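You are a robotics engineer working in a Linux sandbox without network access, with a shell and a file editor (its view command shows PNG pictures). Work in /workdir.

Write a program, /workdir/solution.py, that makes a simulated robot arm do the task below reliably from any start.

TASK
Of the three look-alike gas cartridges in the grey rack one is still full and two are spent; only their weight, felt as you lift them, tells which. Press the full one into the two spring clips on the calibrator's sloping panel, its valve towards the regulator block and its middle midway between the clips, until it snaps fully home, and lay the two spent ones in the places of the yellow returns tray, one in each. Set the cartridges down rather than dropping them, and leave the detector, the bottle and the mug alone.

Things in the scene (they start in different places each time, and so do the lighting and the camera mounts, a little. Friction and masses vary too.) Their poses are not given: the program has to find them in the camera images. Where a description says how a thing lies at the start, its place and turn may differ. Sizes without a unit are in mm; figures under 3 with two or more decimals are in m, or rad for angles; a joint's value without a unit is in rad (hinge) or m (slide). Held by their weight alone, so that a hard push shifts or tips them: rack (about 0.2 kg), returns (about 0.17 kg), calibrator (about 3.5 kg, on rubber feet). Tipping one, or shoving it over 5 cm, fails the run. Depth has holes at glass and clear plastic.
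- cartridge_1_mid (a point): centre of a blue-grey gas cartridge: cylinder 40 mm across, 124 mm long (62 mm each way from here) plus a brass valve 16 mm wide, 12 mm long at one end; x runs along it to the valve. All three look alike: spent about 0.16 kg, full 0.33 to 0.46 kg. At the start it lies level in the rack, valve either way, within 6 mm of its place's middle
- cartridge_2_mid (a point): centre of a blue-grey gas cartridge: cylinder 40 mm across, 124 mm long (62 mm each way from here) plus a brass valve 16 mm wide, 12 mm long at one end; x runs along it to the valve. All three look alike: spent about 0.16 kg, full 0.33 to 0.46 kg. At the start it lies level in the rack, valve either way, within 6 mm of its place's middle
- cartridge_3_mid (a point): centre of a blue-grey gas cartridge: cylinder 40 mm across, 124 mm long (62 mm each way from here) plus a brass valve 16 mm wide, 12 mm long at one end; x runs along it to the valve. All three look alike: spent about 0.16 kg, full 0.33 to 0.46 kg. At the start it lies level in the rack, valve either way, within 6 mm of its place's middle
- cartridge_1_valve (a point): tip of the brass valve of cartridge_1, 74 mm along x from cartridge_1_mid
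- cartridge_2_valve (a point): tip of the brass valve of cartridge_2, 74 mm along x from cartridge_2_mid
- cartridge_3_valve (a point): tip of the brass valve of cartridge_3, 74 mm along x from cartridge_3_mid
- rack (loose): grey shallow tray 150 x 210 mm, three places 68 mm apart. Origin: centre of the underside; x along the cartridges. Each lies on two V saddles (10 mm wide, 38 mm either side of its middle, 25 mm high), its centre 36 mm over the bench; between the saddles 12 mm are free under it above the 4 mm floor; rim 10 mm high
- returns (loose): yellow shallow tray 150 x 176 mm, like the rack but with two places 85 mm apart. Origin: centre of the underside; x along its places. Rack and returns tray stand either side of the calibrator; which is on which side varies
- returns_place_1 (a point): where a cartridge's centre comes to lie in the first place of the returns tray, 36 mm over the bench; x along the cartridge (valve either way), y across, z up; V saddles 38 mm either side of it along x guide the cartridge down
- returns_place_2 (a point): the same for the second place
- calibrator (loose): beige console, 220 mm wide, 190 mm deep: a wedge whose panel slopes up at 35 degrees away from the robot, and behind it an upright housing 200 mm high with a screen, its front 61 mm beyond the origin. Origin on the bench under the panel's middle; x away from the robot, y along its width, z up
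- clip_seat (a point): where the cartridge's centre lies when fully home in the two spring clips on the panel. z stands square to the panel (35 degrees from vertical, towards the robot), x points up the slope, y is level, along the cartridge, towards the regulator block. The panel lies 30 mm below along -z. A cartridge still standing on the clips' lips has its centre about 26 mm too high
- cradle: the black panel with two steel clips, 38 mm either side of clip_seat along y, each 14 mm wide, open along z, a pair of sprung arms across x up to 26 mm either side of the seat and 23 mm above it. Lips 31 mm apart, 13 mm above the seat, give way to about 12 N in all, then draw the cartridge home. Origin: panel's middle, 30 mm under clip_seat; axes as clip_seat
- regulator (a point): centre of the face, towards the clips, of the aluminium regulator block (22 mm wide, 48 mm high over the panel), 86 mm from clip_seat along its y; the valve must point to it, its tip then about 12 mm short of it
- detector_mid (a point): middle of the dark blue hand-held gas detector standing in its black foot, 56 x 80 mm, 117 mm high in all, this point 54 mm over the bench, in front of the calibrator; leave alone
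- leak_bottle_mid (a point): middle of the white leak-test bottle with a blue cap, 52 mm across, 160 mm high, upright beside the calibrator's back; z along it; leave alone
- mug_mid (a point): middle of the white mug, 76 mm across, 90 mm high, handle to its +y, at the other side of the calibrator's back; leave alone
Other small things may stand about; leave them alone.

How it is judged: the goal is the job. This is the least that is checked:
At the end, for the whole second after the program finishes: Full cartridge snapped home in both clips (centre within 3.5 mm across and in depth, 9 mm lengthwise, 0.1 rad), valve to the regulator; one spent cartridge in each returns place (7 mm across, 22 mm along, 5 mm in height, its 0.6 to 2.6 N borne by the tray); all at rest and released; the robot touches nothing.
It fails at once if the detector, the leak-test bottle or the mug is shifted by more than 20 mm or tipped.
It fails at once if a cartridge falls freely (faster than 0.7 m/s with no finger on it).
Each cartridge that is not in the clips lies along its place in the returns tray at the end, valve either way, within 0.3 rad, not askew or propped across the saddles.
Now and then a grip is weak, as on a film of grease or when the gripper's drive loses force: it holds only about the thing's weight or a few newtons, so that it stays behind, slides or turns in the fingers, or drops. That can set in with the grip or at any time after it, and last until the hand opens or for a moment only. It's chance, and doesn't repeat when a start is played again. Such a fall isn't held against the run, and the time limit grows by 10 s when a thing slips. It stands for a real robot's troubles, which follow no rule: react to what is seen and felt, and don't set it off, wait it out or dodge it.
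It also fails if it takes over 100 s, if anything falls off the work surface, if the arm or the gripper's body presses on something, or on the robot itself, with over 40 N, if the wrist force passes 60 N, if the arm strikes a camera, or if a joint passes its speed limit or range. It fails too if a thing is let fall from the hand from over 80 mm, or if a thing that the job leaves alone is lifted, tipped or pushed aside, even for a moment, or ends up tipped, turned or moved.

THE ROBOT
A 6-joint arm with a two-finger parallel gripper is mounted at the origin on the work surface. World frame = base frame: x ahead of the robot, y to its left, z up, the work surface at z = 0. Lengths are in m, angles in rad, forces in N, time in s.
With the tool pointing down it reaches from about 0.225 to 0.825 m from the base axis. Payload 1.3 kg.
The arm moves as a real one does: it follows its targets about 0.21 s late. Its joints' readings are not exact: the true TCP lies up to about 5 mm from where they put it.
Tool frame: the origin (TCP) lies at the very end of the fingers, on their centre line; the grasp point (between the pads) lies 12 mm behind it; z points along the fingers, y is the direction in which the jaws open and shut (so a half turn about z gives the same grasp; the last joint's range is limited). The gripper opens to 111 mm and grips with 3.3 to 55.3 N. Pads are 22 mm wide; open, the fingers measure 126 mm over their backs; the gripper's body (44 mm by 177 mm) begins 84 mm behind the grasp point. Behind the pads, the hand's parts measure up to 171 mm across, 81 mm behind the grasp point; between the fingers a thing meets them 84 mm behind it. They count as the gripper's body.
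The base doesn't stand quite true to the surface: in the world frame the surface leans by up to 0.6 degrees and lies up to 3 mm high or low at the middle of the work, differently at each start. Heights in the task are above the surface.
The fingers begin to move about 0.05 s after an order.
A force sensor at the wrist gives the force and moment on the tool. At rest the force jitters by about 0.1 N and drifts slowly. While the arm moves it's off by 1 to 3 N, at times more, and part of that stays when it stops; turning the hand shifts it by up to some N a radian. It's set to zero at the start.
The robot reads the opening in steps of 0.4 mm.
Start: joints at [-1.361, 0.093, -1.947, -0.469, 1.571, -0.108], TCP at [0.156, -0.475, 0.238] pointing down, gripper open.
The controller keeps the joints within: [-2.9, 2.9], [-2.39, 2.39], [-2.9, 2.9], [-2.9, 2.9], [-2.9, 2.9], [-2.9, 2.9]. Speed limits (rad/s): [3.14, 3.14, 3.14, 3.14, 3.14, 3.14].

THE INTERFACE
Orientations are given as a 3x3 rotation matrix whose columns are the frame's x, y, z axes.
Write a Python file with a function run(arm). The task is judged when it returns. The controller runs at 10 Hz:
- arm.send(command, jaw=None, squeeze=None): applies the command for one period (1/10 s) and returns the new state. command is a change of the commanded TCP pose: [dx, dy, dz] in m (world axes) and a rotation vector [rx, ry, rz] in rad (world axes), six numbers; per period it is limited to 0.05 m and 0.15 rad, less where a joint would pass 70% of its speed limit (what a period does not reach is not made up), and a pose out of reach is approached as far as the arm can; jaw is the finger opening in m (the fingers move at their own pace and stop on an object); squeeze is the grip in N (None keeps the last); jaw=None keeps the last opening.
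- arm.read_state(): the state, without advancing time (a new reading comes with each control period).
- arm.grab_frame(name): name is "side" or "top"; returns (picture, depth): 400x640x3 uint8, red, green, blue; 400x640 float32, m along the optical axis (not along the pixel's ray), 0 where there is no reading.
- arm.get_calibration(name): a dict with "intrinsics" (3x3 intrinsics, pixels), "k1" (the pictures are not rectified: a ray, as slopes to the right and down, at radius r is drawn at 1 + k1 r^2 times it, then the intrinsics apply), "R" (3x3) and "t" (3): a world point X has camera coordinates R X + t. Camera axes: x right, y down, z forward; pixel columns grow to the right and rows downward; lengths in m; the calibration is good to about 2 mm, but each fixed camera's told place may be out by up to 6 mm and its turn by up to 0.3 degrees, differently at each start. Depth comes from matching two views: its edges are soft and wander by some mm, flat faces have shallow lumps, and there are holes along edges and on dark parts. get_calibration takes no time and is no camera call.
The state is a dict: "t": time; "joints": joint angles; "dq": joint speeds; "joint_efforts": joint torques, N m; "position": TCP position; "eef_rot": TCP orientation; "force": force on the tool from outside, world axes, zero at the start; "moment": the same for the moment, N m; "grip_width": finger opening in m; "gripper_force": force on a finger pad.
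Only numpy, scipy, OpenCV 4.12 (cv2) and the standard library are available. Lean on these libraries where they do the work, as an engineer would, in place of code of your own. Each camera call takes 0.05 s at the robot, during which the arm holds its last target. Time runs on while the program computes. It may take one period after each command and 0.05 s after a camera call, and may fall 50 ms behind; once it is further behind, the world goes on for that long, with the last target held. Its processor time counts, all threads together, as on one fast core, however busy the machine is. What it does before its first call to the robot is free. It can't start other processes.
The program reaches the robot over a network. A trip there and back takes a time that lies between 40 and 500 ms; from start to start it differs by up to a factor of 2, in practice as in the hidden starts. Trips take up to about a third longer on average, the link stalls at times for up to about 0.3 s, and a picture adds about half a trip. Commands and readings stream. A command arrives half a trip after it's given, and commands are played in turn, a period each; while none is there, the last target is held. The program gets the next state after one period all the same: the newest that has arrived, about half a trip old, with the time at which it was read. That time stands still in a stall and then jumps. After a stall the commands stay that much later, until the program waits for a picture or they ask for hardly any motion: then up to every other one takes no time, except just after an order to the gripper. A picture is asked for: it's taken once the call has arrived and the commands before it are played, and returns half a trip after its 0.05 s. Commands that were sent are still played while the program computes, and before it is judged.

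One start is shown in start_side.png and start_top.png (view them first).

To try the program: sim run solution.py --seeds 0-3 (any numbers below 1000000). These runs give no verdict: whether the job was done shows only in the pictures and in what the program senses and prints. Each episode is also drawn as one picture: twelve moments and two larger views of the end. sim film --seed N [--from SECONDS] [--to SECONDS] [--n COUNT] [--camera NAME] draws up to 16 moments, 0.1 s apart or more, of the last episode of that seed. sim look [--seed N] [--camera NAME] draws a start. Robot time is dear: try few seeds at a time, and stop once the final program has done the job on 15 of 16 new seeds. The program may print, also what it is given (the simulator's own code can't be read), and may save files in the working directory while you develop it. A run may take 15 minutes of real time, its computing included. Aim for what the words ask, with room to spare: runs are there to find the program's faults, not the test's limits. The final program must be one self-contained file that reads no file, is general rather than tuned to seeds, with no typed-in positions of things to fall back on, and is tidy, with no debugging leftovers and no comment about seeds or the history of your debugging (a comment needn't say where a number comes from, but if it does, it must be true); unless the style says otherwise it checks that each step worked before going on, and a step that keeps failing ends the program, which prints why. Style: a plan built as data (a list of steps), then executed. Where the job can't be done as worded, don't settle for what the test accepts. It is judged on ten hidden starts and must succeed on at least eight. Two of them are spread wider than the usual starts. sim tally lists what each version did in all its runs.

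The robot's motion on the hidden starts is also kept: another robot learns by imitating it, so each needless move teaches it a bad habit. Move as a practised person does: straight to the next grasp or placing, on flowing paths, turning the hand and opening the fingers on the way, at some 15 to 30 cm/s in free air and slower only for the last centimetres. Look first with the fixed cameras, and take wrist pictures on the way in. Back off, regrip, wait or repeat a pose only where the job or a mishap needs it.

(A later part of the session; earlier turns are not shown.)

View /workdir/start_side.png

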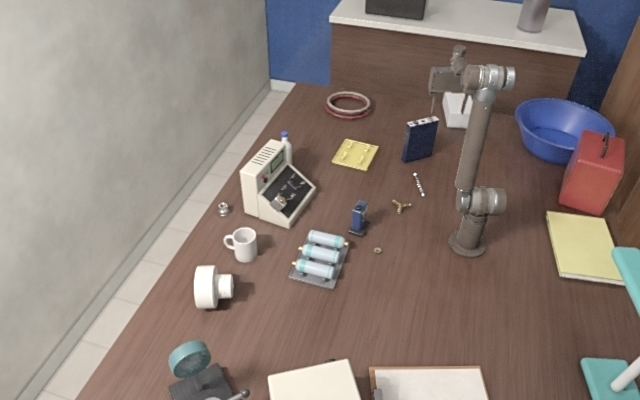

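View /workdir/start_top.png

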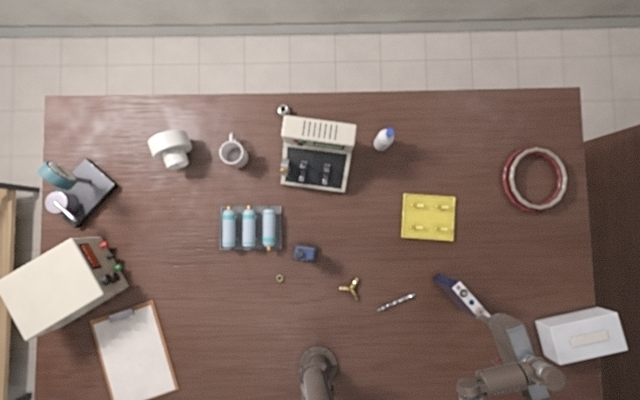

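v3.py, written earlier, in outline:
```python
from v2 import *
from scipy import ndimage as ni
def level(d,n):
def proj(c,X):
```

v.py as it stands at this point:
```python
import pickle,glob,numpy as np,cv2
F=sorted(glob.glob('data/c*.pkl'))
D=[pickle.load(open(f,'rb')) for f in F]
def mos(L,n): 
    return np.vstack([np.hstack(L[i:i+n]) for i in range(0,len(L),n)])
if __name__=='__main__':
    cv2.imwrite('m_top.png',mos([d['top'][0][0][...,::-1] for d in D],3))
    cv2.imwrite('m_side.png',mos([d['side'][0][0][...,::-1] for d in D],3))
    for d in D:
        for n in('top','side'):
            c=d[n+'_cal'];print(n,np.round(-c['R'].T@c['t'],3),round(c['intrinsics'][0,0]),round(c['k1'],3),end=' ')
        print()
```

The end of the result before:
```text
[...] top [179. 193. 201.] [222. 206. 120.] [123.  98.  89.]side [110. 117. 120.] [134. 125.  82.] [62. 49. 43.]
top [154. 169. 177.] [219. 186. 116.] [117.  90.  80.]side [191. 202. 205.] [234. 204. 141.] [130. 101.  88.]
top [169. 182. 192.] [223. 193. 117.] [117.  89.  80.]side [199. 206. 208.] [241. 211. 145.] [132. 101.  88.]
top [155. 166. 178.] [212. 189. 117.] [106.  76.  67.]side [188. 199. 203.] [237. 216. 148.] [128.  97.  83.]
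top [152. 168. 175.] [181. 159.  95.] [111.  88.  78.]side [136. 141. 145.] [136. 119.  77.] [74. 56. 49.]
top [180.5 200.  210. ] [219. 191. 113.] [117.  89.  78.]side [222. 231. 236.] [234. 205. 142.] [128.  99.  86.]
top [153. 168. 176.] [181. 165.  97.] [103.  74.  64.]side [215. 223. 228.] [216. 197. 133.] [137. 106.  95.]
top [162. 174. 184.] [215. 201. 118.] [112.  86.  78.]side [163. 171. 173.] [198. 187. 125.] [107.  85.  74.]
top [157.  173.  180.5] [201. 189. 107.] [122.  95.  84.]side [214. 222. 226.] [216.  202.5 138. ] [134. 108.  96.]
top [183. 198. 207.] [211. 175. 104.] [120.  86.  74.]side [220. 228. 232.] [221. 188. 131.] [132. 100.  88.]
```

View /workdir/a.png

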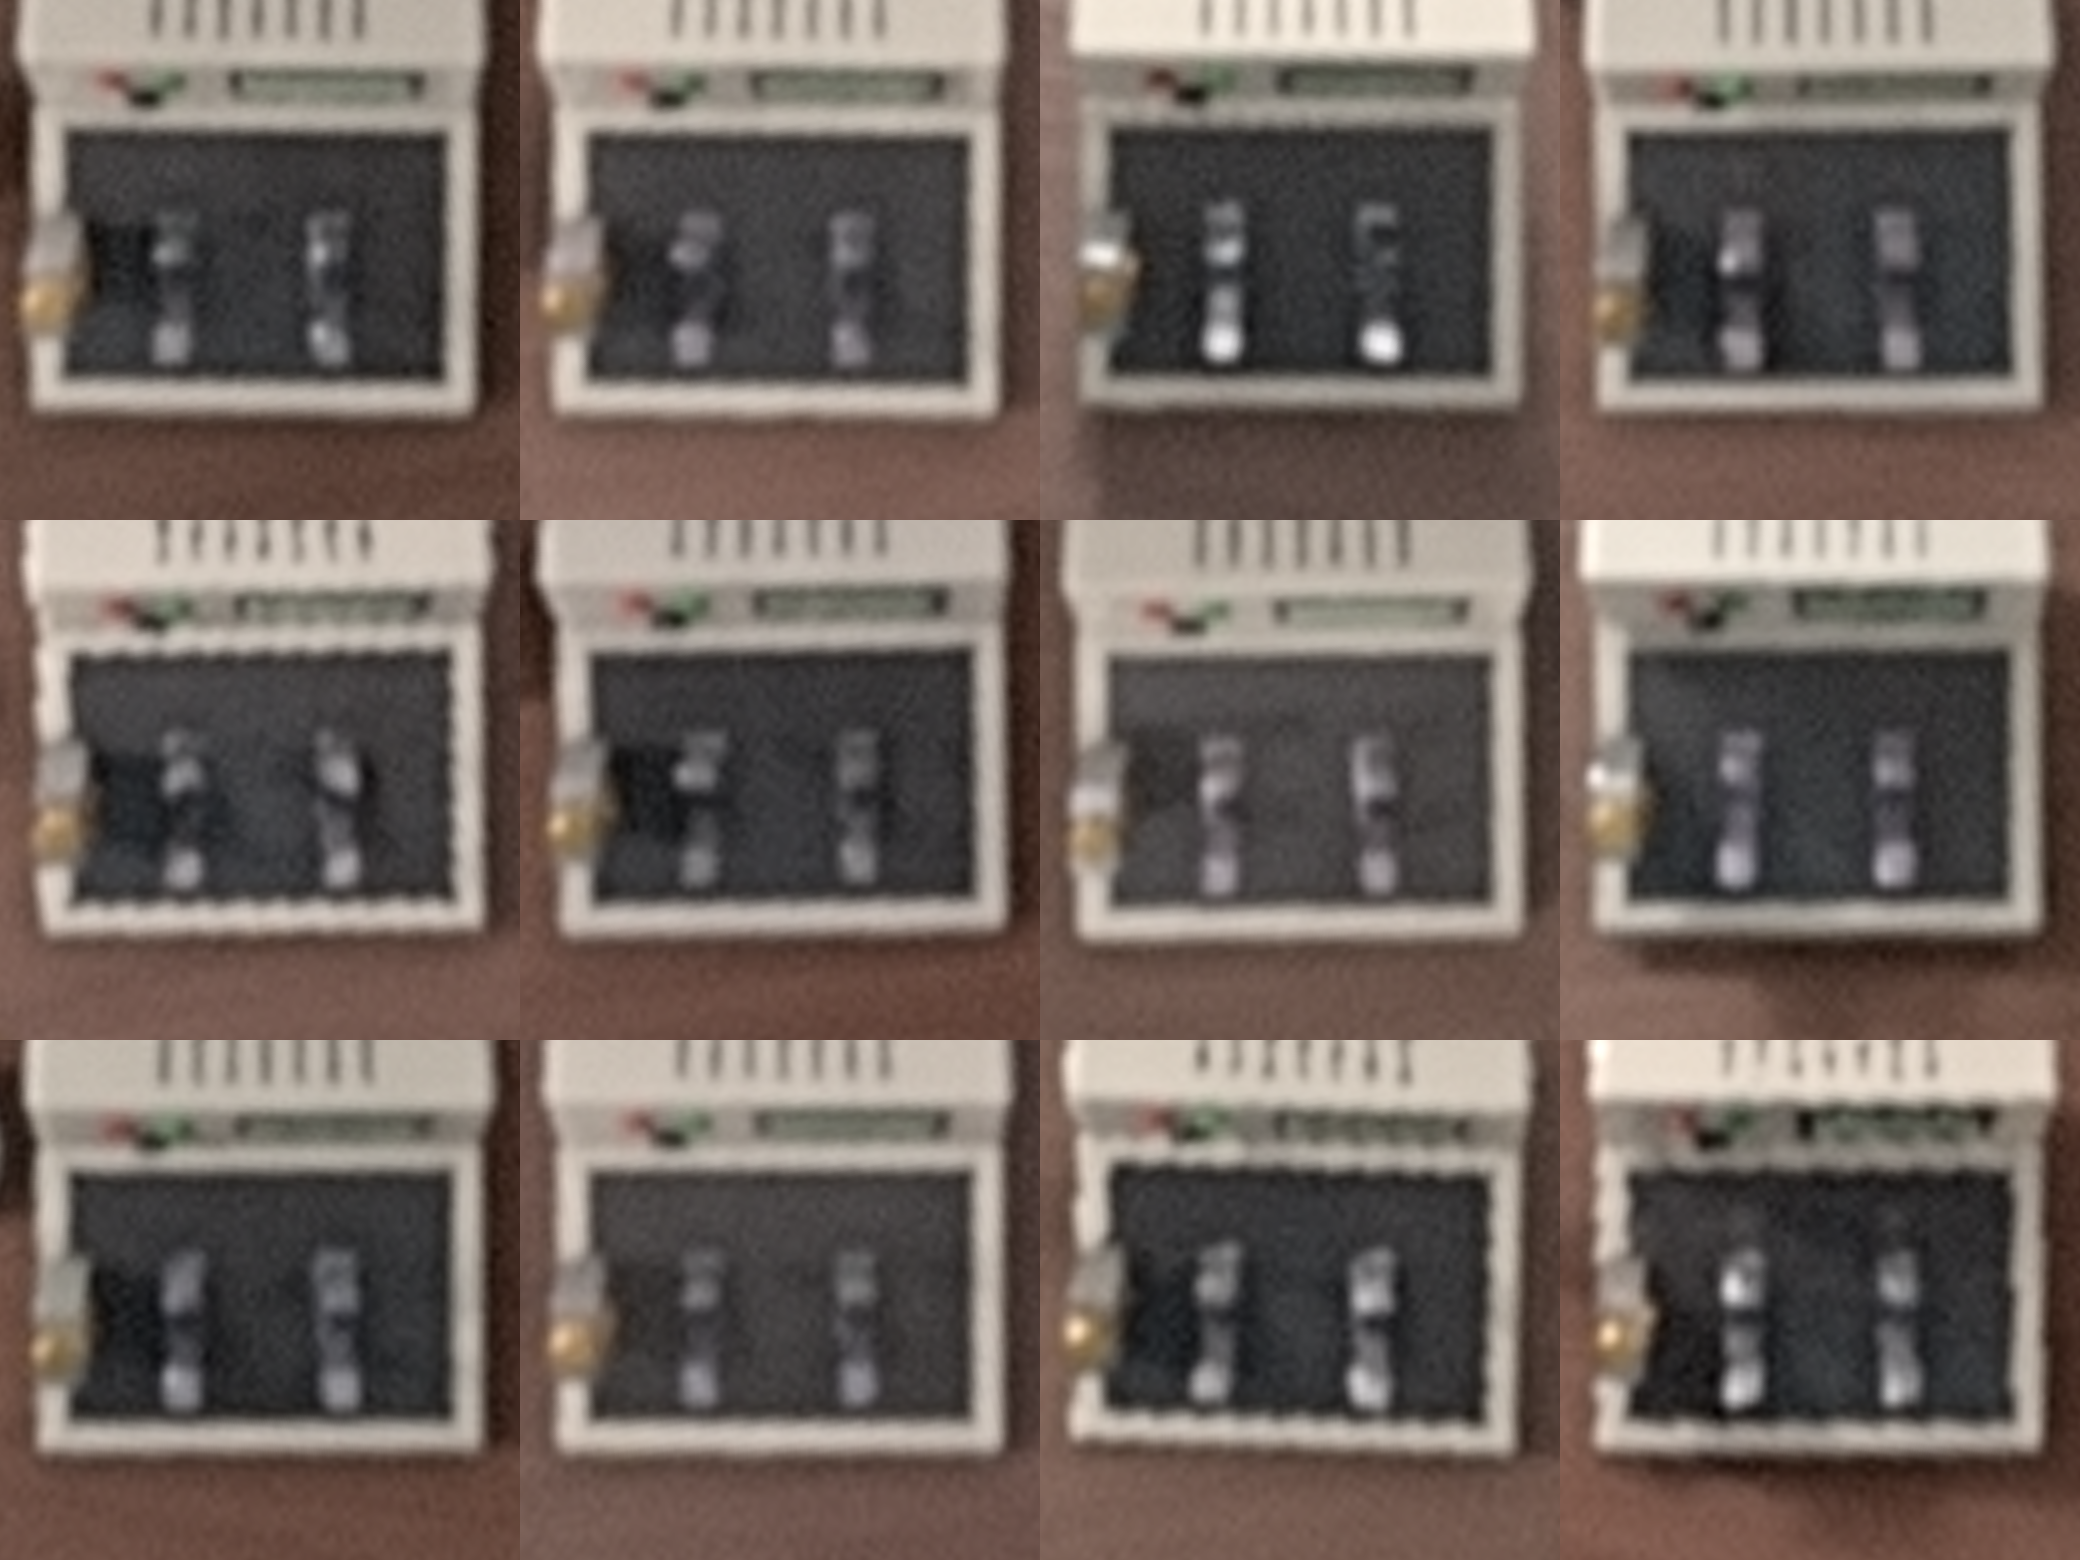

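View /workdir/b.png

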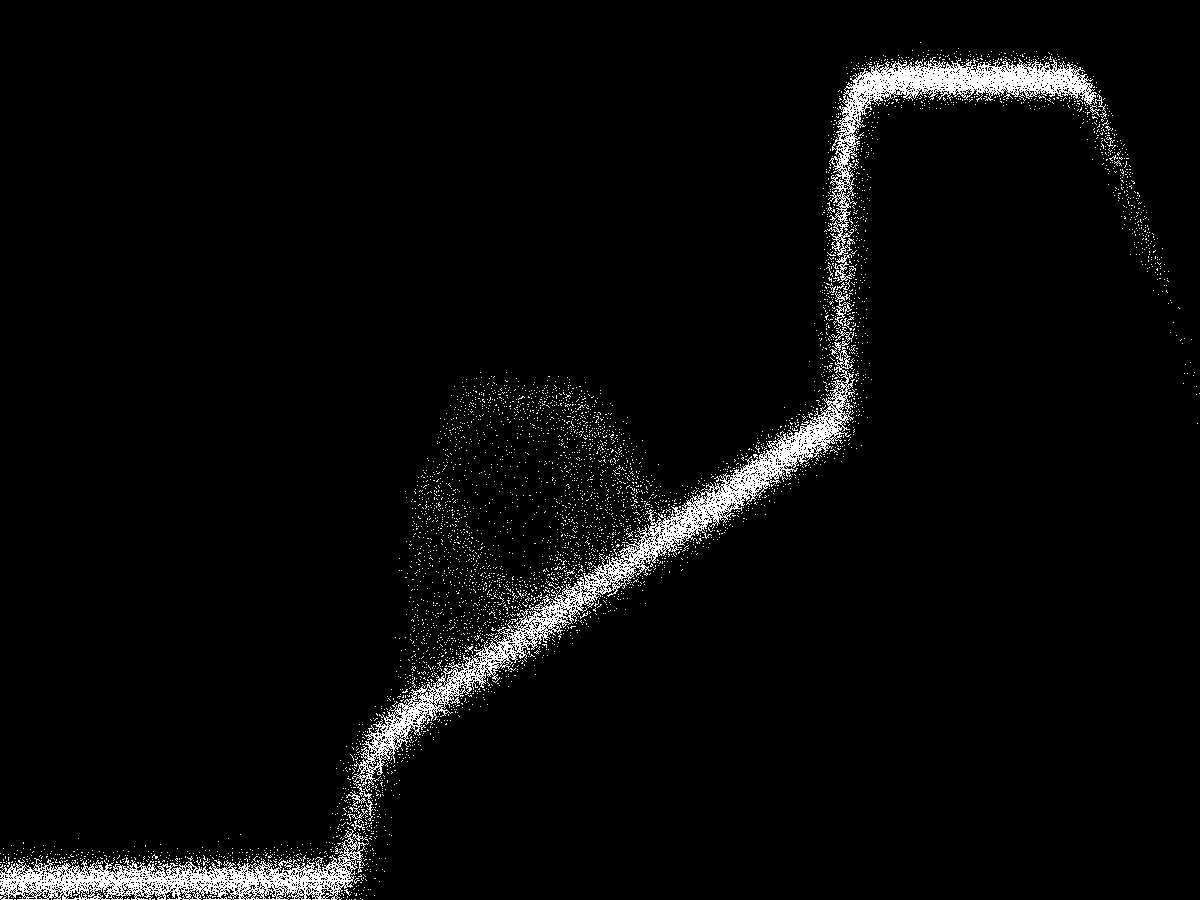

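```bash
cd /workdir; cat > v4.py <<'E'
from v3 import *
L=[];H=[]
for d in D:
    c,P=level(d,'top');im=d['top'][0][0];f=im.astype(float)
    m=(P[...,2]>.03)&(P[...,2]<.07)&(P[...,0]>.25)&(P[...,0]<.65)&(abs(P[...,1])<.55)&(f[...,2]>f[...,0])&(f[...,1]>100)
    lab,n=ni.label(ni.binary_closing(m))
    for k in range(1,n+1):
        if (lab==k).sum()<200: continue
        Q=P[(lab==k)&m];o=Q.mean(0);cc=-c['R'].T@c['t'];o=cc+(o-cc)*(cc[2]-.036)/(cc[2]-o[2])
        u=np.linalg.svd(Q[:,:2]-Q[:,:2].mean(0))[2][0];u=np.r_[u,0]
        t=(f[...,1]-f[...,0])[(lab==k)&m]
        if ((Q-Q.mean(0))@u*t).sum()<0:u=-u
        v=np.cross(cc-o,u);v/=np.linalg.norm(v)
        t,s=np.mgrid[-.04:.04:.0005,-.1:.1:.0005]
        X=o+s[...,None]*u+t[...,None]*v+np.cross(u,v)*np.sqrt(np.maximum(.02**2-t**2,0))[...,None]
        L.append(samp(im,c,X)[...,::-1]);H.append(samp(P[...,2].astype('f4'),c,X))
print(len(L));A=np.mean(L,0);Hm=np.median(H,0)
for i in range(40,380,6):print(i*.5-100,A[74:87,i,::-1].mean(0).round(),round(Hm[80,i]*1000,1))
print((Hm[20:141:6,200]*1000).round(),A[20:141:6,200,1].round())
cv2.imwrite('a.png',np.vstack([mos(L[:16],4),cv2.resize(A.astype('u1'),None,fx=4,fy=4)]))
E
python3 v4.py
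```

View /workdir/a.png

```text
36
-80.0 [103.  81.  75.] -0.1
-77.0 [104.  85.  80.] 0.6
-74.0 [104.  88.  85.] 2.3
-71.0 [104.  91.  90.] 3.2
-68.0 [103.  94.  95.] 4.6
-65.0 [108. 103. 106.] 6.3
-62.0 [123. 122. 127.] 12.8
-59.0 [147. 151. 157.] 31.8
-56.0 [166. 175. 183.] 49.3
-53.0 [169. 182. 190.] 52.2
-50.0 [161. 176. 184.] 54.8
-47.0 [157. 173. 182.] 54.8
-44.0 [164. 180. 189.] 55.8
-41.0 [172. 185. 195.] 54.9
-38.0 [176. 187. 197.] 54.1
-35.0 [177. 186. 196.] 54.7
-32.0 [178. 186. 196.] 54.7
-29.0 [178. 185. 196.] 54.2
-26.0 [178. 185. 196.] 54.6
-23.0 [178. 185. 196.] 54.9
-20.0 [178. 185. 196.] 54.8
-17.0 [178. 186. 197.] 54.6
-14.0 [178. 186. 197.] 54.5
-11.0 [178. 186. 197.] 54.5
-8.0 [179. 186. 197.] 55.2
-5.0 [179. 186. 197.] 55.2
-2.0 [179. 186. 197.] 54.4
1.0 [179. 186. 197.] 55.6
4.0 [179. 186. 197.] 54.9
7.0 [179. 186. 197.] 54.7
10.0 [179. 186. 197.] 54.8
13.0 [179. 187. 198.] 55.0
16.0 [179. 187. 198.] 54.8
19.0 [179. 187. 198.] 54.7
22.0 [178. 188. 199.] 54.1
25.0 [177. 190. 200.] 53.6
28.0 [171. 191. 199.] 54.7
31.0 [158. 186. 193.] 54.2
34.0 [142. 177. 182.] 54.8
37.0 [130. 172. 176.] 55.0
40.0 [126. 170. 174.] 55.0
43.0 [129. 171. 175.] 55.1
46.0 [140. 176. 181.] 54.6
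49.0 [156. 184. 190.] 53.7
52.0 [167. 186. 193.] 53.6
55.0 [171. 181. 186.] 53.1
58.0 [170. 173. 175.] 50.3
61.0 [170. 165. 160.] 46.6
64.0 [173. 162. 149.] 45.2
67.0 [185. 169. 150.] 42.4
70.0 [196. 175. 152.] 40.5
73.0 [188. 165. 140.] 33.4
76.0 [161. 136. 114.] 19.2
79.0 [129. 104.  86.] 5.1
82.0 [109.  85.  70.] 0.6
85.0 [104.  80.  68.] -0.2
88.0 [107.  82.  72.] -0.3
[ 3.  5.  9. 21. 33. 45. 50. 53. 54. 55. 55. 54. 54. 52. 49. 44. 31. 17.  8.  4.  4.] [ 70.  71.  83. 112. 139. 154. 164. 175. 182. 184. 186. 189. 193. 191. 184. 176. 160. 127.  89.  72.  71.]
```

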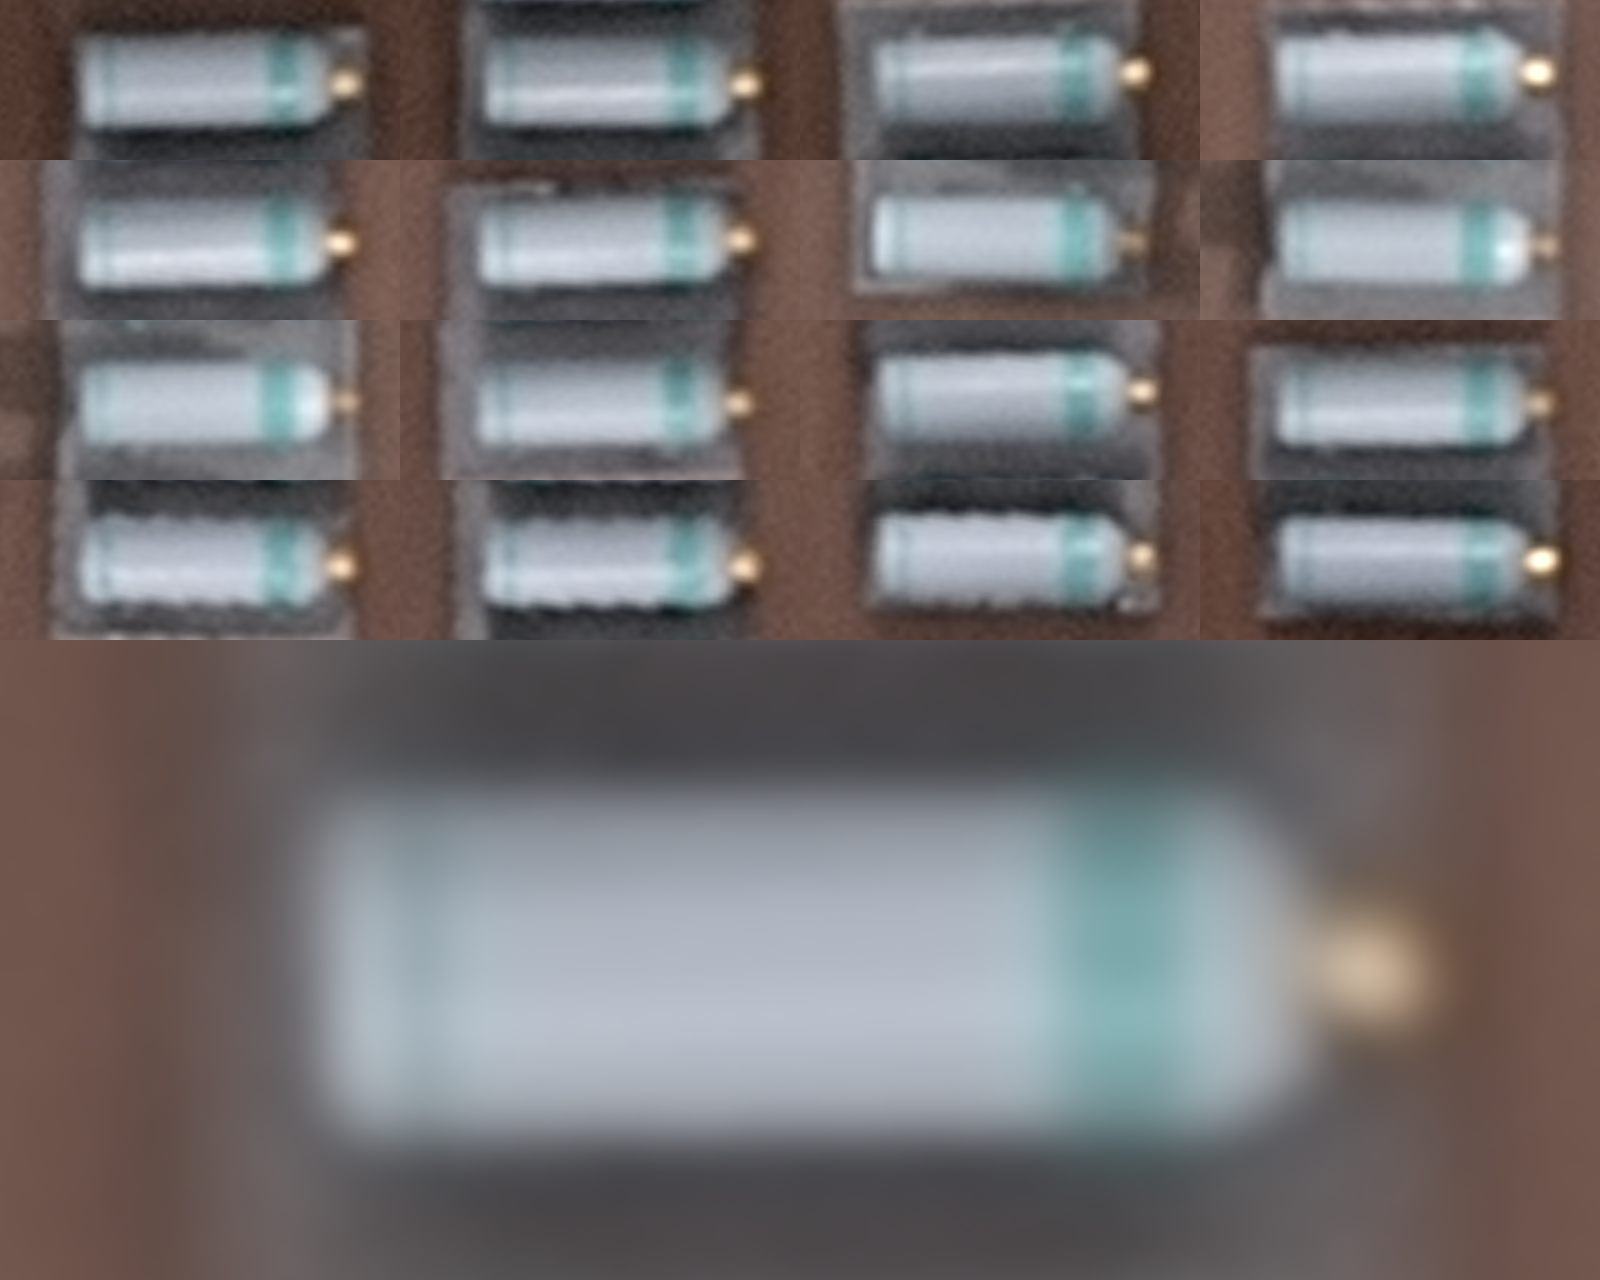

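```bash
cd /workdir; cat > p1.py <<'E'
"""Weigh three gas cartridges, snap the full one into the calibrator, return the spent two.

Lengths are in m. Poses are kept in the bench frame: the world as the top camera sees it, levelled
so that the bench is z = 0. Only the Hand class knows the robot's own frame.
"""
from collections import namedtuple
from dataclasses import dataclass

import cv2
import numpy as np
from scipy import ndimage
from scipy.optimize import least_squares
from scipy.spatial.transform import Rotation, Slerp
from scipy.special import expit

UP = np.array([0.0, 0.0, 1.0])
WORK_MIDDLE = np.array([0.5, 0.0, 0.0])
REACH = (0.225, 0.825)

RADIUS, HALF_LENGTH = 0.020, 0.062              # cartridge
VALVE_RADIUS, VALVE_TIP = 0.008, 0.074
BAND_MIDDLE, BAND_HALF = 0.038, 0.008           # its teal band, towards the valve
REST_HEIGHT = 0.036                             # its centre when it lies on saddles
TRAY_SIZE, TRAY_PITCH = (0.150, 0.176), 0.085
SLOPE = np.radians(35)                          # calibrator
PANEL_SIZE, PANEL_HEIGHT = (0.126, 0.190), 0.075
HOUSING_TOP, HOUSING_HEIGHT, HOUSING_MIDDLE = (0.067, 0.215), 0.200, 0.093
SEAT_HEIGHT = 0.030                             # the seat, over the panel

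Pose = namedtuple("Pose", "p R")                # position, and axes as columns
Rod = namedtuple("Rod", "p axis")               # a cartridge's centre, and the way its valve points


class Mishap(Exception):
    """A step did not do what it should."""


def unit(v):
    return v / np.linalg.norm(v, axis=-1, keepdims=True)


def turn(rotvec):
    return Rotation.from_rotvec(rotvec).as_matrix()


def angle_between(a, b):
    return float(np.arccos(np.clip(a @ b, -1.0, 1.0)))


# ---------------------------------------------------------------------------------------- seeing

View = namedtuple("View", "colour range points rays eye")


class Camera:
    """A fixed camera, levelled on the bench by its first picture."""

    def __init__(self, arm, name):
        self.arm, self.name = arm, name
        told = arm.get_calibration(name)
        picture, depth = arm.grab_frame(name)
        pixels = np.indices(depth.shape, np.float32)[::-1].reshape(2, -1).T
        slopes = cv2.undistortPoints(pixels[:, None].copy(), told["intrinsics"],
                                     np.array([told["k1"], 0, 0, 0.0]))
        rays = np.dstack([slopes.reshape(*depth.shape, 2), np.ones_like(depth)])
        self.stretch = np.linalg.norm(rays, axis=-1)
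        self.rays = unit(rays) @ told["R"].astype(np.float32)
        self.eye = -told["R"].T @ told["t"]

        x, y, z = (self.view(picture, depth).points[::3, ::3] - WORK_MIDDLE).reshape(-1, 3).T
        near = (abs(x) < 0.33) & (abs(y) < 0.6) & (abs(z) < 0.035)
        terms, z = np.c_[x, y, np.ones_like(x)][near], z[near]
        flat = np.ones(len(z), bool)
        for _ in range(6):
            plane = np.linalg.lstsq(terms[flat], z[flat], rcond=None)[0]
            off = z - terms @ plane
            flat = abs(off) < 2.3 * off[flat].std()
        self.lean, self.rise = np.array([plane[1], -plane[0], 0.0]), plane[2]
        level = turn(-self.lean)
        self.rays = self.rays @ level.T.astype(np.float32)
        self.eye = level @ (self.eye - WORK_MIDDLE - self.rise * UP) + WORK_MIDDLE
        self.first = self.view(picture, depth)

    def view(self, picture, depth):
        reach = np.where(depth > 0, depth * self.stretch, np.nan)
        points = self.eye.astype(np.float32) + self.rays * reach[..., None]
        return View(picture.astype(np.float32), reach, points, self.rays, self.eye)

    def look(self):
        return self.view(*self.arm.grab_frame(self.name))


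def in_reach(points, margin=0.0):
    distance = np.hypot(points[..., 0], points[..., 1])
    return (points[..., 0] > 0) & (distance > REACH[0] - margin) & (distance < REACH[1] + margin)


def pixels_near(view, point, radius):
    """Index of the pixels whose rays pass within radius of point."""
    offset = point - view.eye
    distance = np.linalg.norm(offset)
    return np.nonzero(view.rays @ (offset / distance).astype(np.float32) > np.cos(radius / distance))


def unexplained(shapes, colours):
    """What remains of the colours when each shape is painted in its best-fitting colour."""
    basis = np.column_stack([np.ones(len(colours)), *shapes])
    paint = np.linalg.solve(basis.T @ basis + 1e-3 * np.eye(basis.shape[1]), basis.T @ colours)
    return colours - basis @ paint, paint


def inside(margin, blur=0.0011):
    return expit(margin / blur)


def find_rectangle(view, mask, size, what):
    """Pose on the bench of the blob in mask that best matches size; x is along its short side."""
    labels, count = ndimage.label(ndimage.binary_opening(mask))
    found = []
    for label in np.nonzero(np.bincount(labels.ravel())[1:] > 300)[0] + 1:
        middle, sides, degrees = cv2.minAreaRect(view.points[labels == label][:, :2])
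        yaw = np.radians((degrees + 90 * (sides[0] > sides[1]) + 90) % 180 - 90)
        found.append((np.abs(np.sort(sides) - size).max(), Pose(np.r_[middle, 0], turn(yaw * UP))))
    error, pose = min(found, key=lambda f: f[0], default=(np.inf, None))
    if error > 0.03:
        raise Mishap(f"cannot see the {what}")
    return pose


def fit_outline(view, pose, size, shade):
    """Slide and turn a rectangle over the bench until its outline matches the picture."""
    index = pixels_near(view, pose.p, 0.6 * np.hypot(*size))
    rays, shades, points = view.rays[index], shade(view.colour[index]), view.points[index]

    def moved(step):
        return Pose(pose.p + np.r_[step[:2], 0], turn(10 * step[2] * UP) @ pose.R)

    def margin(trial, rays):
        normal = trial.R[:, 2]
        hits = view.eye + rays * ((trial.p - view.eye) @ normal / (rays @ normal))[:, None]
        return (np.array(size) / 2 - abs((hits - trial.p) @ trial.R[:, :2])).min(axis=1)

    for width in (0.012, 0.008):
        use = (abs(margin(pose, rays)) < width) & (abs((points - pose.p) @ pose.R[:, 2]) < 0.02)
        if use.sum() < 100:
            break
        fit = least_squares(
            lambda step: unexplained([inside(margin(moved(step), rays[use]))], shades[use])[0],
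            np.zeros(3), x_scale=0.002, loss="soft_l1", f_scale=10, max_nfev=10, ftol=1e-4)
        pose = moved(fit.x)
    return pose


def yellowness(colour):
    return 2 * colour[..., 1] - colour[..., 0] / 2 - 1.5 * colour[..., 2]


def brightness(colour):
    return colour.mean(axis=-1)


def find_tray(view):
    red, green, blue = np.moveaxis(cv2.blur(view.colour, (3, 3)), -1, 0)
    yellow = (green > 1.3 * blue) & (green > 0.76 * red) & (green > 60)
    mask = yellow & (view.points[..., 2] < 0.03) & in_reach(view.points, 0.1)
    pose = find_rectangle(view, mask, TRAY_SIZE, "returns tray")
    return fit_outline(view, Pose(pose.p + 0.006 * UP, pose.R), TRAY_SIZE, yellowness)


def find_panel(view):
    mask = (abs(view.points[..., 2] - HOUSING_HEIGHT) < 0.012) & in_reach(view.points, 0.15)
    top = find_rectangle(view, mask, HOUSING_TOP, "calibrator")
    panel = Pose(top.p + top.R @ [-HOUSING_MIDDLE, 0, PANEL_HEIGHT], top.R @ turn([0, -SLOPE, 0]))
    return fit_outline(view, panel, PANEL_SIZE, brightness)


def trace(rod, eye, rays):
    """Where rays pass a cartridge: across it, along it, and the range to its surface."""
    offset = rod.p - eye
    slant = rays @ rod.axis
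    sine = np.sqrt(1 - slant ** 2)
    across = rays @ np.cross(rod.axis, offset) / sine
    nearest = (rays @ offset - slant * (offset @ rod.axis)) / sine ** 2
    chord = np.sqrt(np.maximum(RADIUS ** 2 - across ** 2, 0)) / sine
    return across, nearest * slant - offset @ rod.axis, chord * slant, nearest - chord


def fit_cartridge(view, rod):
    """Match a drawn cartridge to colour and depth, starting from rod; None if none lies there."""
    index = pixels_near(view, rod.p, 0.11)
    rays, ranges = view.rays[index].astype(float), view.range[index]
    red, green, blue = view.colour[index].T
    colours = np.c_[(red + green + blue) / 6, green - red, blue - green]

    def moved(step):
        return Rod(rod.p + step[:3], unit(rod.axis + 20 * sideways @ step[3:]))

    def compare(step):
        across, along, lead, surface = trace(moved(step), view.eye, rays[use])
        shoulder = np.maximum(along - abs(lead) / 2 - (HALF_LENGTH - RADIUS) - 0.002, 0)
        body = inside(RADIUS - np.hypot(across, shoulder)) * inside(along + abs(lead) + HALF_LENGTH)
        band = body * inside(BAND_HALF - abs(along - lead - BAND_MIDDLE), 0.002)
        valve = inside(VALVE_RADIUS - np.hypot(across, along - VALVE_TIP + 0.006), 0.002)
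        side = across / RADIUS
        rest, paint = unexplained([body, band, valve, body * side, body * side ** 2], colours[use])
        return rest / 6, (ranges[use] - surface)[crown] / 0.003, paint

    for border in (0.016, 0.009):
        across, along, _, surface = trace(rod, view.eye, rays)
        use = ((abs(across) < RADIUS + border) & (along > -HALF_LENGTH - border)
               & (along < VALVE_TIP + border) & (ranges > surface - 0.03))
        crown = ((abs(across) < 0.012) & (abs(along) < 0.052) & (ranges < surface + 0.03))[use]
        if crown.sum() < 25:
            return None
        sideways = np.linalg.svd(rod.axis[None])[2][1:].T
        fit = least_squares(lambda step: np.concatenate(compare(step)[:2], axis=None), np.zeros(5),
                            x_scale=0.002, loss="soft_l1", max_nfev=8, ftol=1e-3)
        _, depth_error, paint = compare(fit.x)
        rod = moved(fit.x)
    body_colour, band_tint = paint[0] + paint[1], paint[2]
    DBG.append((np.round(band_tint[1] / body_colour[0], 2), np.round(np.median(abs(depth_error)), 2), crown.sum()))
    if band_tint[1] < 0.15 * body_colour[0] or np.median(abs(depth_error)) > 2:
        return None
    return rod


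def find_cartridges(view):
    """Every cartridge that the top camera sees, wherever it lies."""
    red, green, blue = np.moveaxis(cv2.blur(view.colour, (3, 3)), -1, 0)
    height = view.points[..., 2]
    mask = ((blue > red) & (green > red) & (blue < 1.25 * green) & (green > 70)
            & (height > 0.022) & (height < 0.2) & in_reach(view.points, 0.1))
    teal = green - red
    rods = []
    for _ in range(8):
        if len(rods) == 3 or mask.sum() < 100:
            break
        cover = cv2.blur(mask.astype(np.float32), (7, 7))
        spot = np.unravel_index(np.argmax(cv2.blur(teal * mask, (5, 5)) * cover * mask), mask.shape)
        band = view.points[spot]
        cloud = view.points[mask] - band
        cloud = cloud[np.linalg.norm(cloud, axis=1) < 0.11]
        yaws = np.radians(np.arange(0, 360, 5))
        back = cloud[:, :2] @ [np.cos(yaws), np.sin(yaws)]
        aside = cloud[:, :2] @ [-np.sin(yaws), np.cos(yaws)]
        strips = (back > -0.02) & (back < 0.1) & (abs(aside) < RADIUS)
        strip = cloud[strips[:, np.argmax(strips.sum(axis=0))]]
        middle = strip.mean(axis=0)
        axis = np.linalg.svd(strip - middle, full_matrices=False)[2][0]
        axis *= -np.sign(axis @ middle)
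        centre = band + middle - axis * (middle @ axis + BAND_MIDDLE)
        rod = fit_cartridge(view, Rod(centre + 0.016 * unit(centre - view.eye), axis))
        mask[pixels_near(view, band, 0.02)] = False
        if rod and all(np.linalg.norm(rod.p - other.p) > RADIUS for other in rods):
            rods.append(rod)
            index = pixels_near(view, rod.p, 0.08)
            mask[index] &= abs(trace(rod, view.eye, view.rays[index])[0]) > RADIUS + 0.003
    return rods
DBG=[]
E
cat > t1.py <<'E'
from v import *
import p1,time
from p1 import *
np.set_printoptions(precision=1,suppress=True,linewidth=200)
class A:
    def __init__(s,d):s.d=d
    def get_calibration(s,n):return s.d[n+'_cal']
    def grab_frame(s,n):s.d[n]=s.d[n][::-1];return s.d[n][0]
yaw=lambda a:np.degrees(np.arctan(a[1]/a[0]))
for d in D:
    a=A(d);t0=time.process_time();T=Camera(a,'top');S=Camera(a,'side');t1=time.process_time()
    v=T.first;tr=find_tray(v);pa=find_panel(v);t2=time.process_time();rs=find_cartridges(v);t3=time.process_time()
    v2=T.look();tr2=find_tray(v2);pa2=find_panel(v2)
    trs=fit_outline(S.first,fit_outline(S.first,tr,TRAY_SIZE,yellowness),TRAY_SIZE,yellowness);pas=fit_outline(S.first,fit_outline(S.first,pa,PANEL_SIZE,brightness),PANEL_SIZE,brightness)
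    print('t',np.array([t1-t0,t2-t1,t3-t2])*1e3,'tray',tr.p*1e3,(tr2.p-tr.p)*1e3,(trs.p-tr.p)*1e3,np.array([yaw(x.R[:,0]) for x in(tr,tr2,trs)]),'panel',pa.p*1e3,(pa2.p-pa.p)*1e3,(pas.p-pa.p)*1e3,np.array([yaw(x.R[:,0]) for x in(pa,pa2,pas)]))
    rs.sort(key=lambda r:r.p[1])
    for r in rs:
        s=fit_cartridge(S.first,r)
        print('   ',r.p*1e3,np.array([np.sign(r.axis[0]),yaw(r.axis),np.degrees(r.axis[2]),np.cross(rs[1].axis,r.p-rs[1].p)[2]*1e3]),s and (s.p-r.p)*1e3,end='')
        print([tuple(map(float,x)) for x in p1.DBG[-2:]])
E
OMP_NUM_THREADS=1 python3 t1.py
```

```text
Traceback (most recent call last):
  File "/workdir/t1.py", line 12, in <module>
    v=T.first;tr=find_tray(v);pa=find_panel(v);t2=time.process_time();rs=find_cartridges(v);t3=time.process_time()
                 ~~~~~~~~~^^^
  File "/workdir/p1.py", line 166, in find_tray
    pose = find_rectangle(view, mask, TRAY_SIZE, "returns tray")
  File "/workdir/p1.py", line 121, in find_rectangle
    middle, sides, degrees = cv2.minAreaRect(view.points[labels == label][:, :2])
                             ~~~~~~~~~~~~~~~^^^^^^^^^^^^^^^^^^^^^^^^^^^^^^^^^^^^^
cv2.error: OpenCV(4.12.0) /io/opencv/modules/imgproc/src/convhull.cpp:143: error: (-215:Assertion failed) total >= 0 && (depth == CV_32F || depth == CV_32S) in function 'convexHull'
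```

```bash
cd /workdir; sed -i 's/self.stretch = np.linalg.norm(rays, axis=-1)/self.stretch = np.linalg.norm(rays, axis=-1)/; s/cv2.minAreaRect(view.points\[labels == label\]\[:, :2\])/cv2.minAreaRect(np.float32(view.points[labels == label][:, :2]).copy())/' p1.py; OMP_NUM_THREADS=1 python3 t1.py; python3 -c "
from v import *
print(D[0]['top'][0][1].dtype)"
```

```text
t [70.  30.3 41.4] tray [488.1 224.3   6. ] [ 0. -0.  0.] [-8.4  0.2  0. ] [-11.6 -11.6 -11.3] panel [658.1 -11.1  75. ] [-0.  0.  0.] [-8.1  1.9  0. ] [-11.2 -11.2 -11.4]
    [ 464.9 -455.3   35.9] [  1.    6.    2.  -66.9] [-5.9 -6.  -3.4][(0.35, 0.6, 244.0), (0.25, 1.47, 133.0)]
    [ 465.6 -388.    34.8] [1.  5.9 1.4 0. ] [-5.6 -5.9 -0.5][(0.25, 1.47, 133.0), (0.25, 1.44, 139.0)]
    [ 453.3 -320.8   35.1] [-1.   4.2  1.8 68.1] [-6.4 -2.5  1.7][(0.25, 1.44, 139.0), (0.23, 1.41, 148.0)]
t [63.6 23.4 36.7] tray [450.4 378.6   6. ] [ 0. -0.  0.] [2.2 1.8 0. ] [-0.9 -0.9 -0.2] panel [672.   -0.8  75. ] [ 0. -0.  0.] [3.7 5.2 0. ] [-9.8 -9.8 -9.7]
    [ 463.2 -299.5   35.7] [  1.   -7.2   2.6 -67.7] [ 9.3 -1.1 -1.6][(0.35, 0.59, 214.0), (0.24, 1.2, 144.0)]
    [ 474.3 -232.7   35.9] [ 1.  -6.8  1.8  0. ] [ 9.8 -2.1 -2.8][(0.24, 1.2, 144.0), (0.21, 1.08, 150.0)]
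    [ 482.7 -164.7   35. ] [-1.  -9.   0.4 68.4] [ 6.3 -0.9 -1.3][(0.21, 1.08, 150.0), (0.29, 1.31, 159.0)]
t [56.3 30.6 40.9] tray [352.  349.4   6. ] [ 0. -0.  0.] [  2.7 -12.8   0. ] [1.  0.9 0.8] panel [640.9  31.4  75. ] [-0.  0.  0.] [  1.6 -10.    0. ] [10.4 10.4  9.7]
    [ 373.5 -341.6   34.4] [ -1.   -2.6   1.5 -67.8] [  1.3 -13.9   1.4][(0.39, 0.64, 218.0), (0.29, 1.23, 146.0)]
    [ 372.  -273.7   35.4] [ 1.  -1.9  1.6  0. ] [  2.3 -11.    2.9][(0.29, 1.23, 146.0), (0.3, 1.3, 154.0)]
    [ 372.7 -206.    35.4] [ 1.  -2.4 -0.3 67.7] [  2.2 -12.6   2.7][(0.3, 1.3, 154.0), (0.29, 1.16, 162.0)]
t [55.8 26.2 36. ] tray [426.9 324.2   6. ] [-0.  0.  0.] [-1.   4.5  0. ] [0.1 0.1 0.2] panel [617.1 -17.8  75. ] [-0.  0.  0.] [-3.4  8.1  0. ] [2.1 2.1 1.6]
    [ 469.7 -367.2   35. ] [ 1.  -7.8 -1.2 68.2] [ 0.8  2.7 -1.7][(0.32, 0.67, 220.0), (0.21, 1.24, 133.0)]
    [ 479.6 -299.6   36.2] [-1.  -8.7  0.2 -0. ] [-2.4  3.2 -1.7][(0.21, 1.24, 133.0), (0.26, 1.39, 140.0)]
    [ 493.1 -232.6   36.1] [  1.   -6.9   1.1 -68.4] [-0.1  5.1 -0.1][(0.26, 1.39, 140.0), (0.22, 1.15, 152.0)]
t [55.7 26.1 36.4] tray [482.5 240.9   6. ] [ 0. -0.  0.] [ 3.8 11.9  0. ] [-8.2 -8.2 -7.9] panel [634.2  -9.8  75. ] [0. 0. 0.] [ 2.4 15.6  0. ] [-9.2 -9.3 -9.5]
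    [ 446.5 -441.8   34.9] [ -1.  -10.3  -0.5 -67.9] [ 5.4 11.9 -1.1][(0.38, 0.54, 223.0), (0.25, 1.46, 130.0)]
    [ 458.6 -374.9   35.5] [  1.  -10.3  -1.5   0. ] [ 6.7 12.4 -0.7][(0.25, 1.46, 130.0), (0.23, 1.29, 137.0)]
    [ 469.  -307.6   35.4] [ 1.  -9.7  1.5 68.1] [ 8.8  8.9 -1.4][(0.23, 1.29, 137.0), (0.2, 1.27, 137.0)]
t [61.6 26.6 33.8] tray [505.6 357.5   6. ] [0. 0. 0.] [4.2 6.6 0. ] [-4.9 -4.9 -4.9] panel [652.9  17.4  75. ] [-0.  0.  0.] [2.9 9.4 0. ] [-6.1 -6.1 -6.3]
    [ 554.9 -335.2   35.4] [ -1.    6.6   0.4 -67.7] [ 5.8  6.7 -0.6][(0.36, 0.6, 231.0), (0.23, 1.43, 144.0)]
    [ 550.8 -267.4   35.3] [ 1.   7.6 -1.4  0. ] [ 6.1  3.7 -1.9][(0.23, 1.43, 144.0), (0.24, 1.1, 153.0)]
    [ 534.3 -200.3   35.9] [ 1.   8.1  1.2 68.7] [ 6.5  1.8 -2.9][(0.24, 1.1, 153.0), (0.25, 1.31, 161.0)]
t [56.9 25.6 44.3] tray [ 449.6 -332.9    6. ] [ 0. -0.  0.] [-0.9 19.6  0. ] [8.1 8.1 8. ] panel [646.  -10.8  75. ] [ 0.  -0.1  0. ] [-1.7 16.4  0. ] [-2.7 -2.7 -3.1]
    [472.  230.1  35.6] [ -1.   -3.7   2.8 -68.5] [ 4.3  9.7 -2.3][(0.37, 0.69, 230.0), (0.36, 0.78, 235.0)]
    [467.5 299.1  34.8] [ 1.  -4.2  0.6  0. ] [ 4.3  7.4 -2.1][(0.36, 0.78, 235.0), (0.33, 1.01, 252.0)]
    [470.6 366.9  33.7] [ 1.  -3.3 -0.8 67.9] [4.2 8.8 0.6][(0.33, 1.01, 252.0), (0.34, 0.81, 264.0)]
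t [61.  27.9 47.9] tray [ 494.  -250.1    6. ] [-0. -0.  0.] [4.3 3.1 0. ] [-6.5 -6.5 -5.8] panel [666.   14.5  75. ] [0. 0. 0.] [1.  4.8 0. ] [-5.3 -5.3 -4.9]
    [491.6 283.3  34.9] [  1.  -10.8   1.9 -67.9] [1.9 0.1 0.4][(0.35, 0.59, 231.0), (0.26, 0.85, 224.0)]
    [498.7 351.2  34.7] [  1.  -10.8   2.5   0. ] [ 3.6 -0.9  1.1][(0.26, 0.85, 224.0), (0.21, 0.7, 242.0)]
    [508.3 417.8  36.9] [ -1.  -10.8   0.4  67.2] [-1.1 -0.7 -3. ][(0.21, 0.7, 242.0), (0.31, 0.77, 253.0)]
t [56.8 27.  48. ] tray [ 353.9 -341.4    6. ] [-0.   0.1  0. ] [-3.6 -5.7  0. ] [-5.7 -5.7 -5.8] panel [633.6  20.6  75. ] [-0.  0.  0.] [-5.1 -3.8  0. ] [6.5 6.5 6.3]
    [409.5 205.5  35. ] [ 1.  -2.9  0.2 67.9] [-3.8 -8.6 -1.4][(0.37, 0.6, 228.0), (0.29, 0.84, 224.0)]
    [417.  273.1  35.1] [-1.  -4.  -0.9 -0. ] [-4.5 -6.6  0.9][(0.29, 0.84, 224.0), (0.32, 0.93, 240.0)]
    [416.  340.5  35. ] [  1.   -2.6  -0.6 -67.1] [-3.6 -5.4  1. ][(0.32, 0.93, 240.0), (0.29, 0.97, 254.0)]
t [61.1 23.3 35.5] tray [480.3 243.8   6. ] [-0. -0.  0.] [-2.6  7.2  0. ] [-3.7 -3.7 -3.7] panel [676.8 -15.8  75. ] [-0.  -0.1  0. ] [-1.8  9.8  0. ] [-8.2 -8.2 -8.4]
    [ 483.2 -417.    35.9] [ 1.   7.8 -0.2 67.3] [ 1.   1.8 -3.9][(0.33, 0.51, 221.0), (0.22, 1.59, 132.0)]
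    [ 474.1 -350.4   35.4] [-1.   6.8  0.9  0. ] [ 0.4  2.5 -2.5][(0.22, 1.59, 132.0), (0.2, 1.62, 139.0)]
    [ 466.6 -282.3   35.4] [  1.    8.2   1.5 -68.5] [ 0.9  1.6 -2.3][(0.2, 1.62, 139.0), (0.22, 1.59, 147.0)]
t [56.1 24.4 45.9] tray [ 470.5 -250.5    6. ] [-0. -0.  0.] [13.3  2.7  0. ] [1.2 1.2 1.3] panel [611.9  -1.2  75. ] [-0. -0.  0.] [-52.8  28.    0. ] [-10.6 -10.6 -21.7]
    [392.4 305.7  34.9] [ -1.   -9.4   0.3 -67.6] [12.9  1.3  0.6][(0.36, 0.64, 230.0), (0.29, 0.9, 244.0)]
    [406.2 372.   36.7] [ 1.  -8.4  0.9  0. ] [15. -0. -3.][(0.29, 0.9, 244.0), (0.26, 0.96, 264.0)]
    [411.7 440.   35.6] [ 1.  -7.6 -0.8 68.1] [16.1 -0.1 -2.1][(0.26, 0.96, 264.0), (0.26, 0.85, 279.0)]
t [61.8 25.4 43.5] tray [ 486.7 -285.     6. ] [0. 0. 0.] [-0.3  3.2  0. ] [-10.2 -10.2  -9.6] panel [678.7  -9.2  75. ] [-0. -0. -0.] [-3.7  4.6  0. ] [6.1 6.1 6.3]
    [560.  278.4  34.5] [  1.    9.    1.9 -67.9] [-3.9 -0.7 -1.5][(0.34, 0.61, 214.0), (0.29, 1.24, 229.0)]
    [547.6 345.3  35.4] [1.  9.2 2.6 0. ] [-4.9  1.   0.7][(0.29, 1.24, 229.0), (0.29, 0.98, 244.0)]
    [536.5 411.9  36.1] [-1.   8.1 -2.  67.4] [-5.4  0.2 -1.7][(0.29, 0.98, 244.0), (0.32, 0.82, 265.0)]
float32
```

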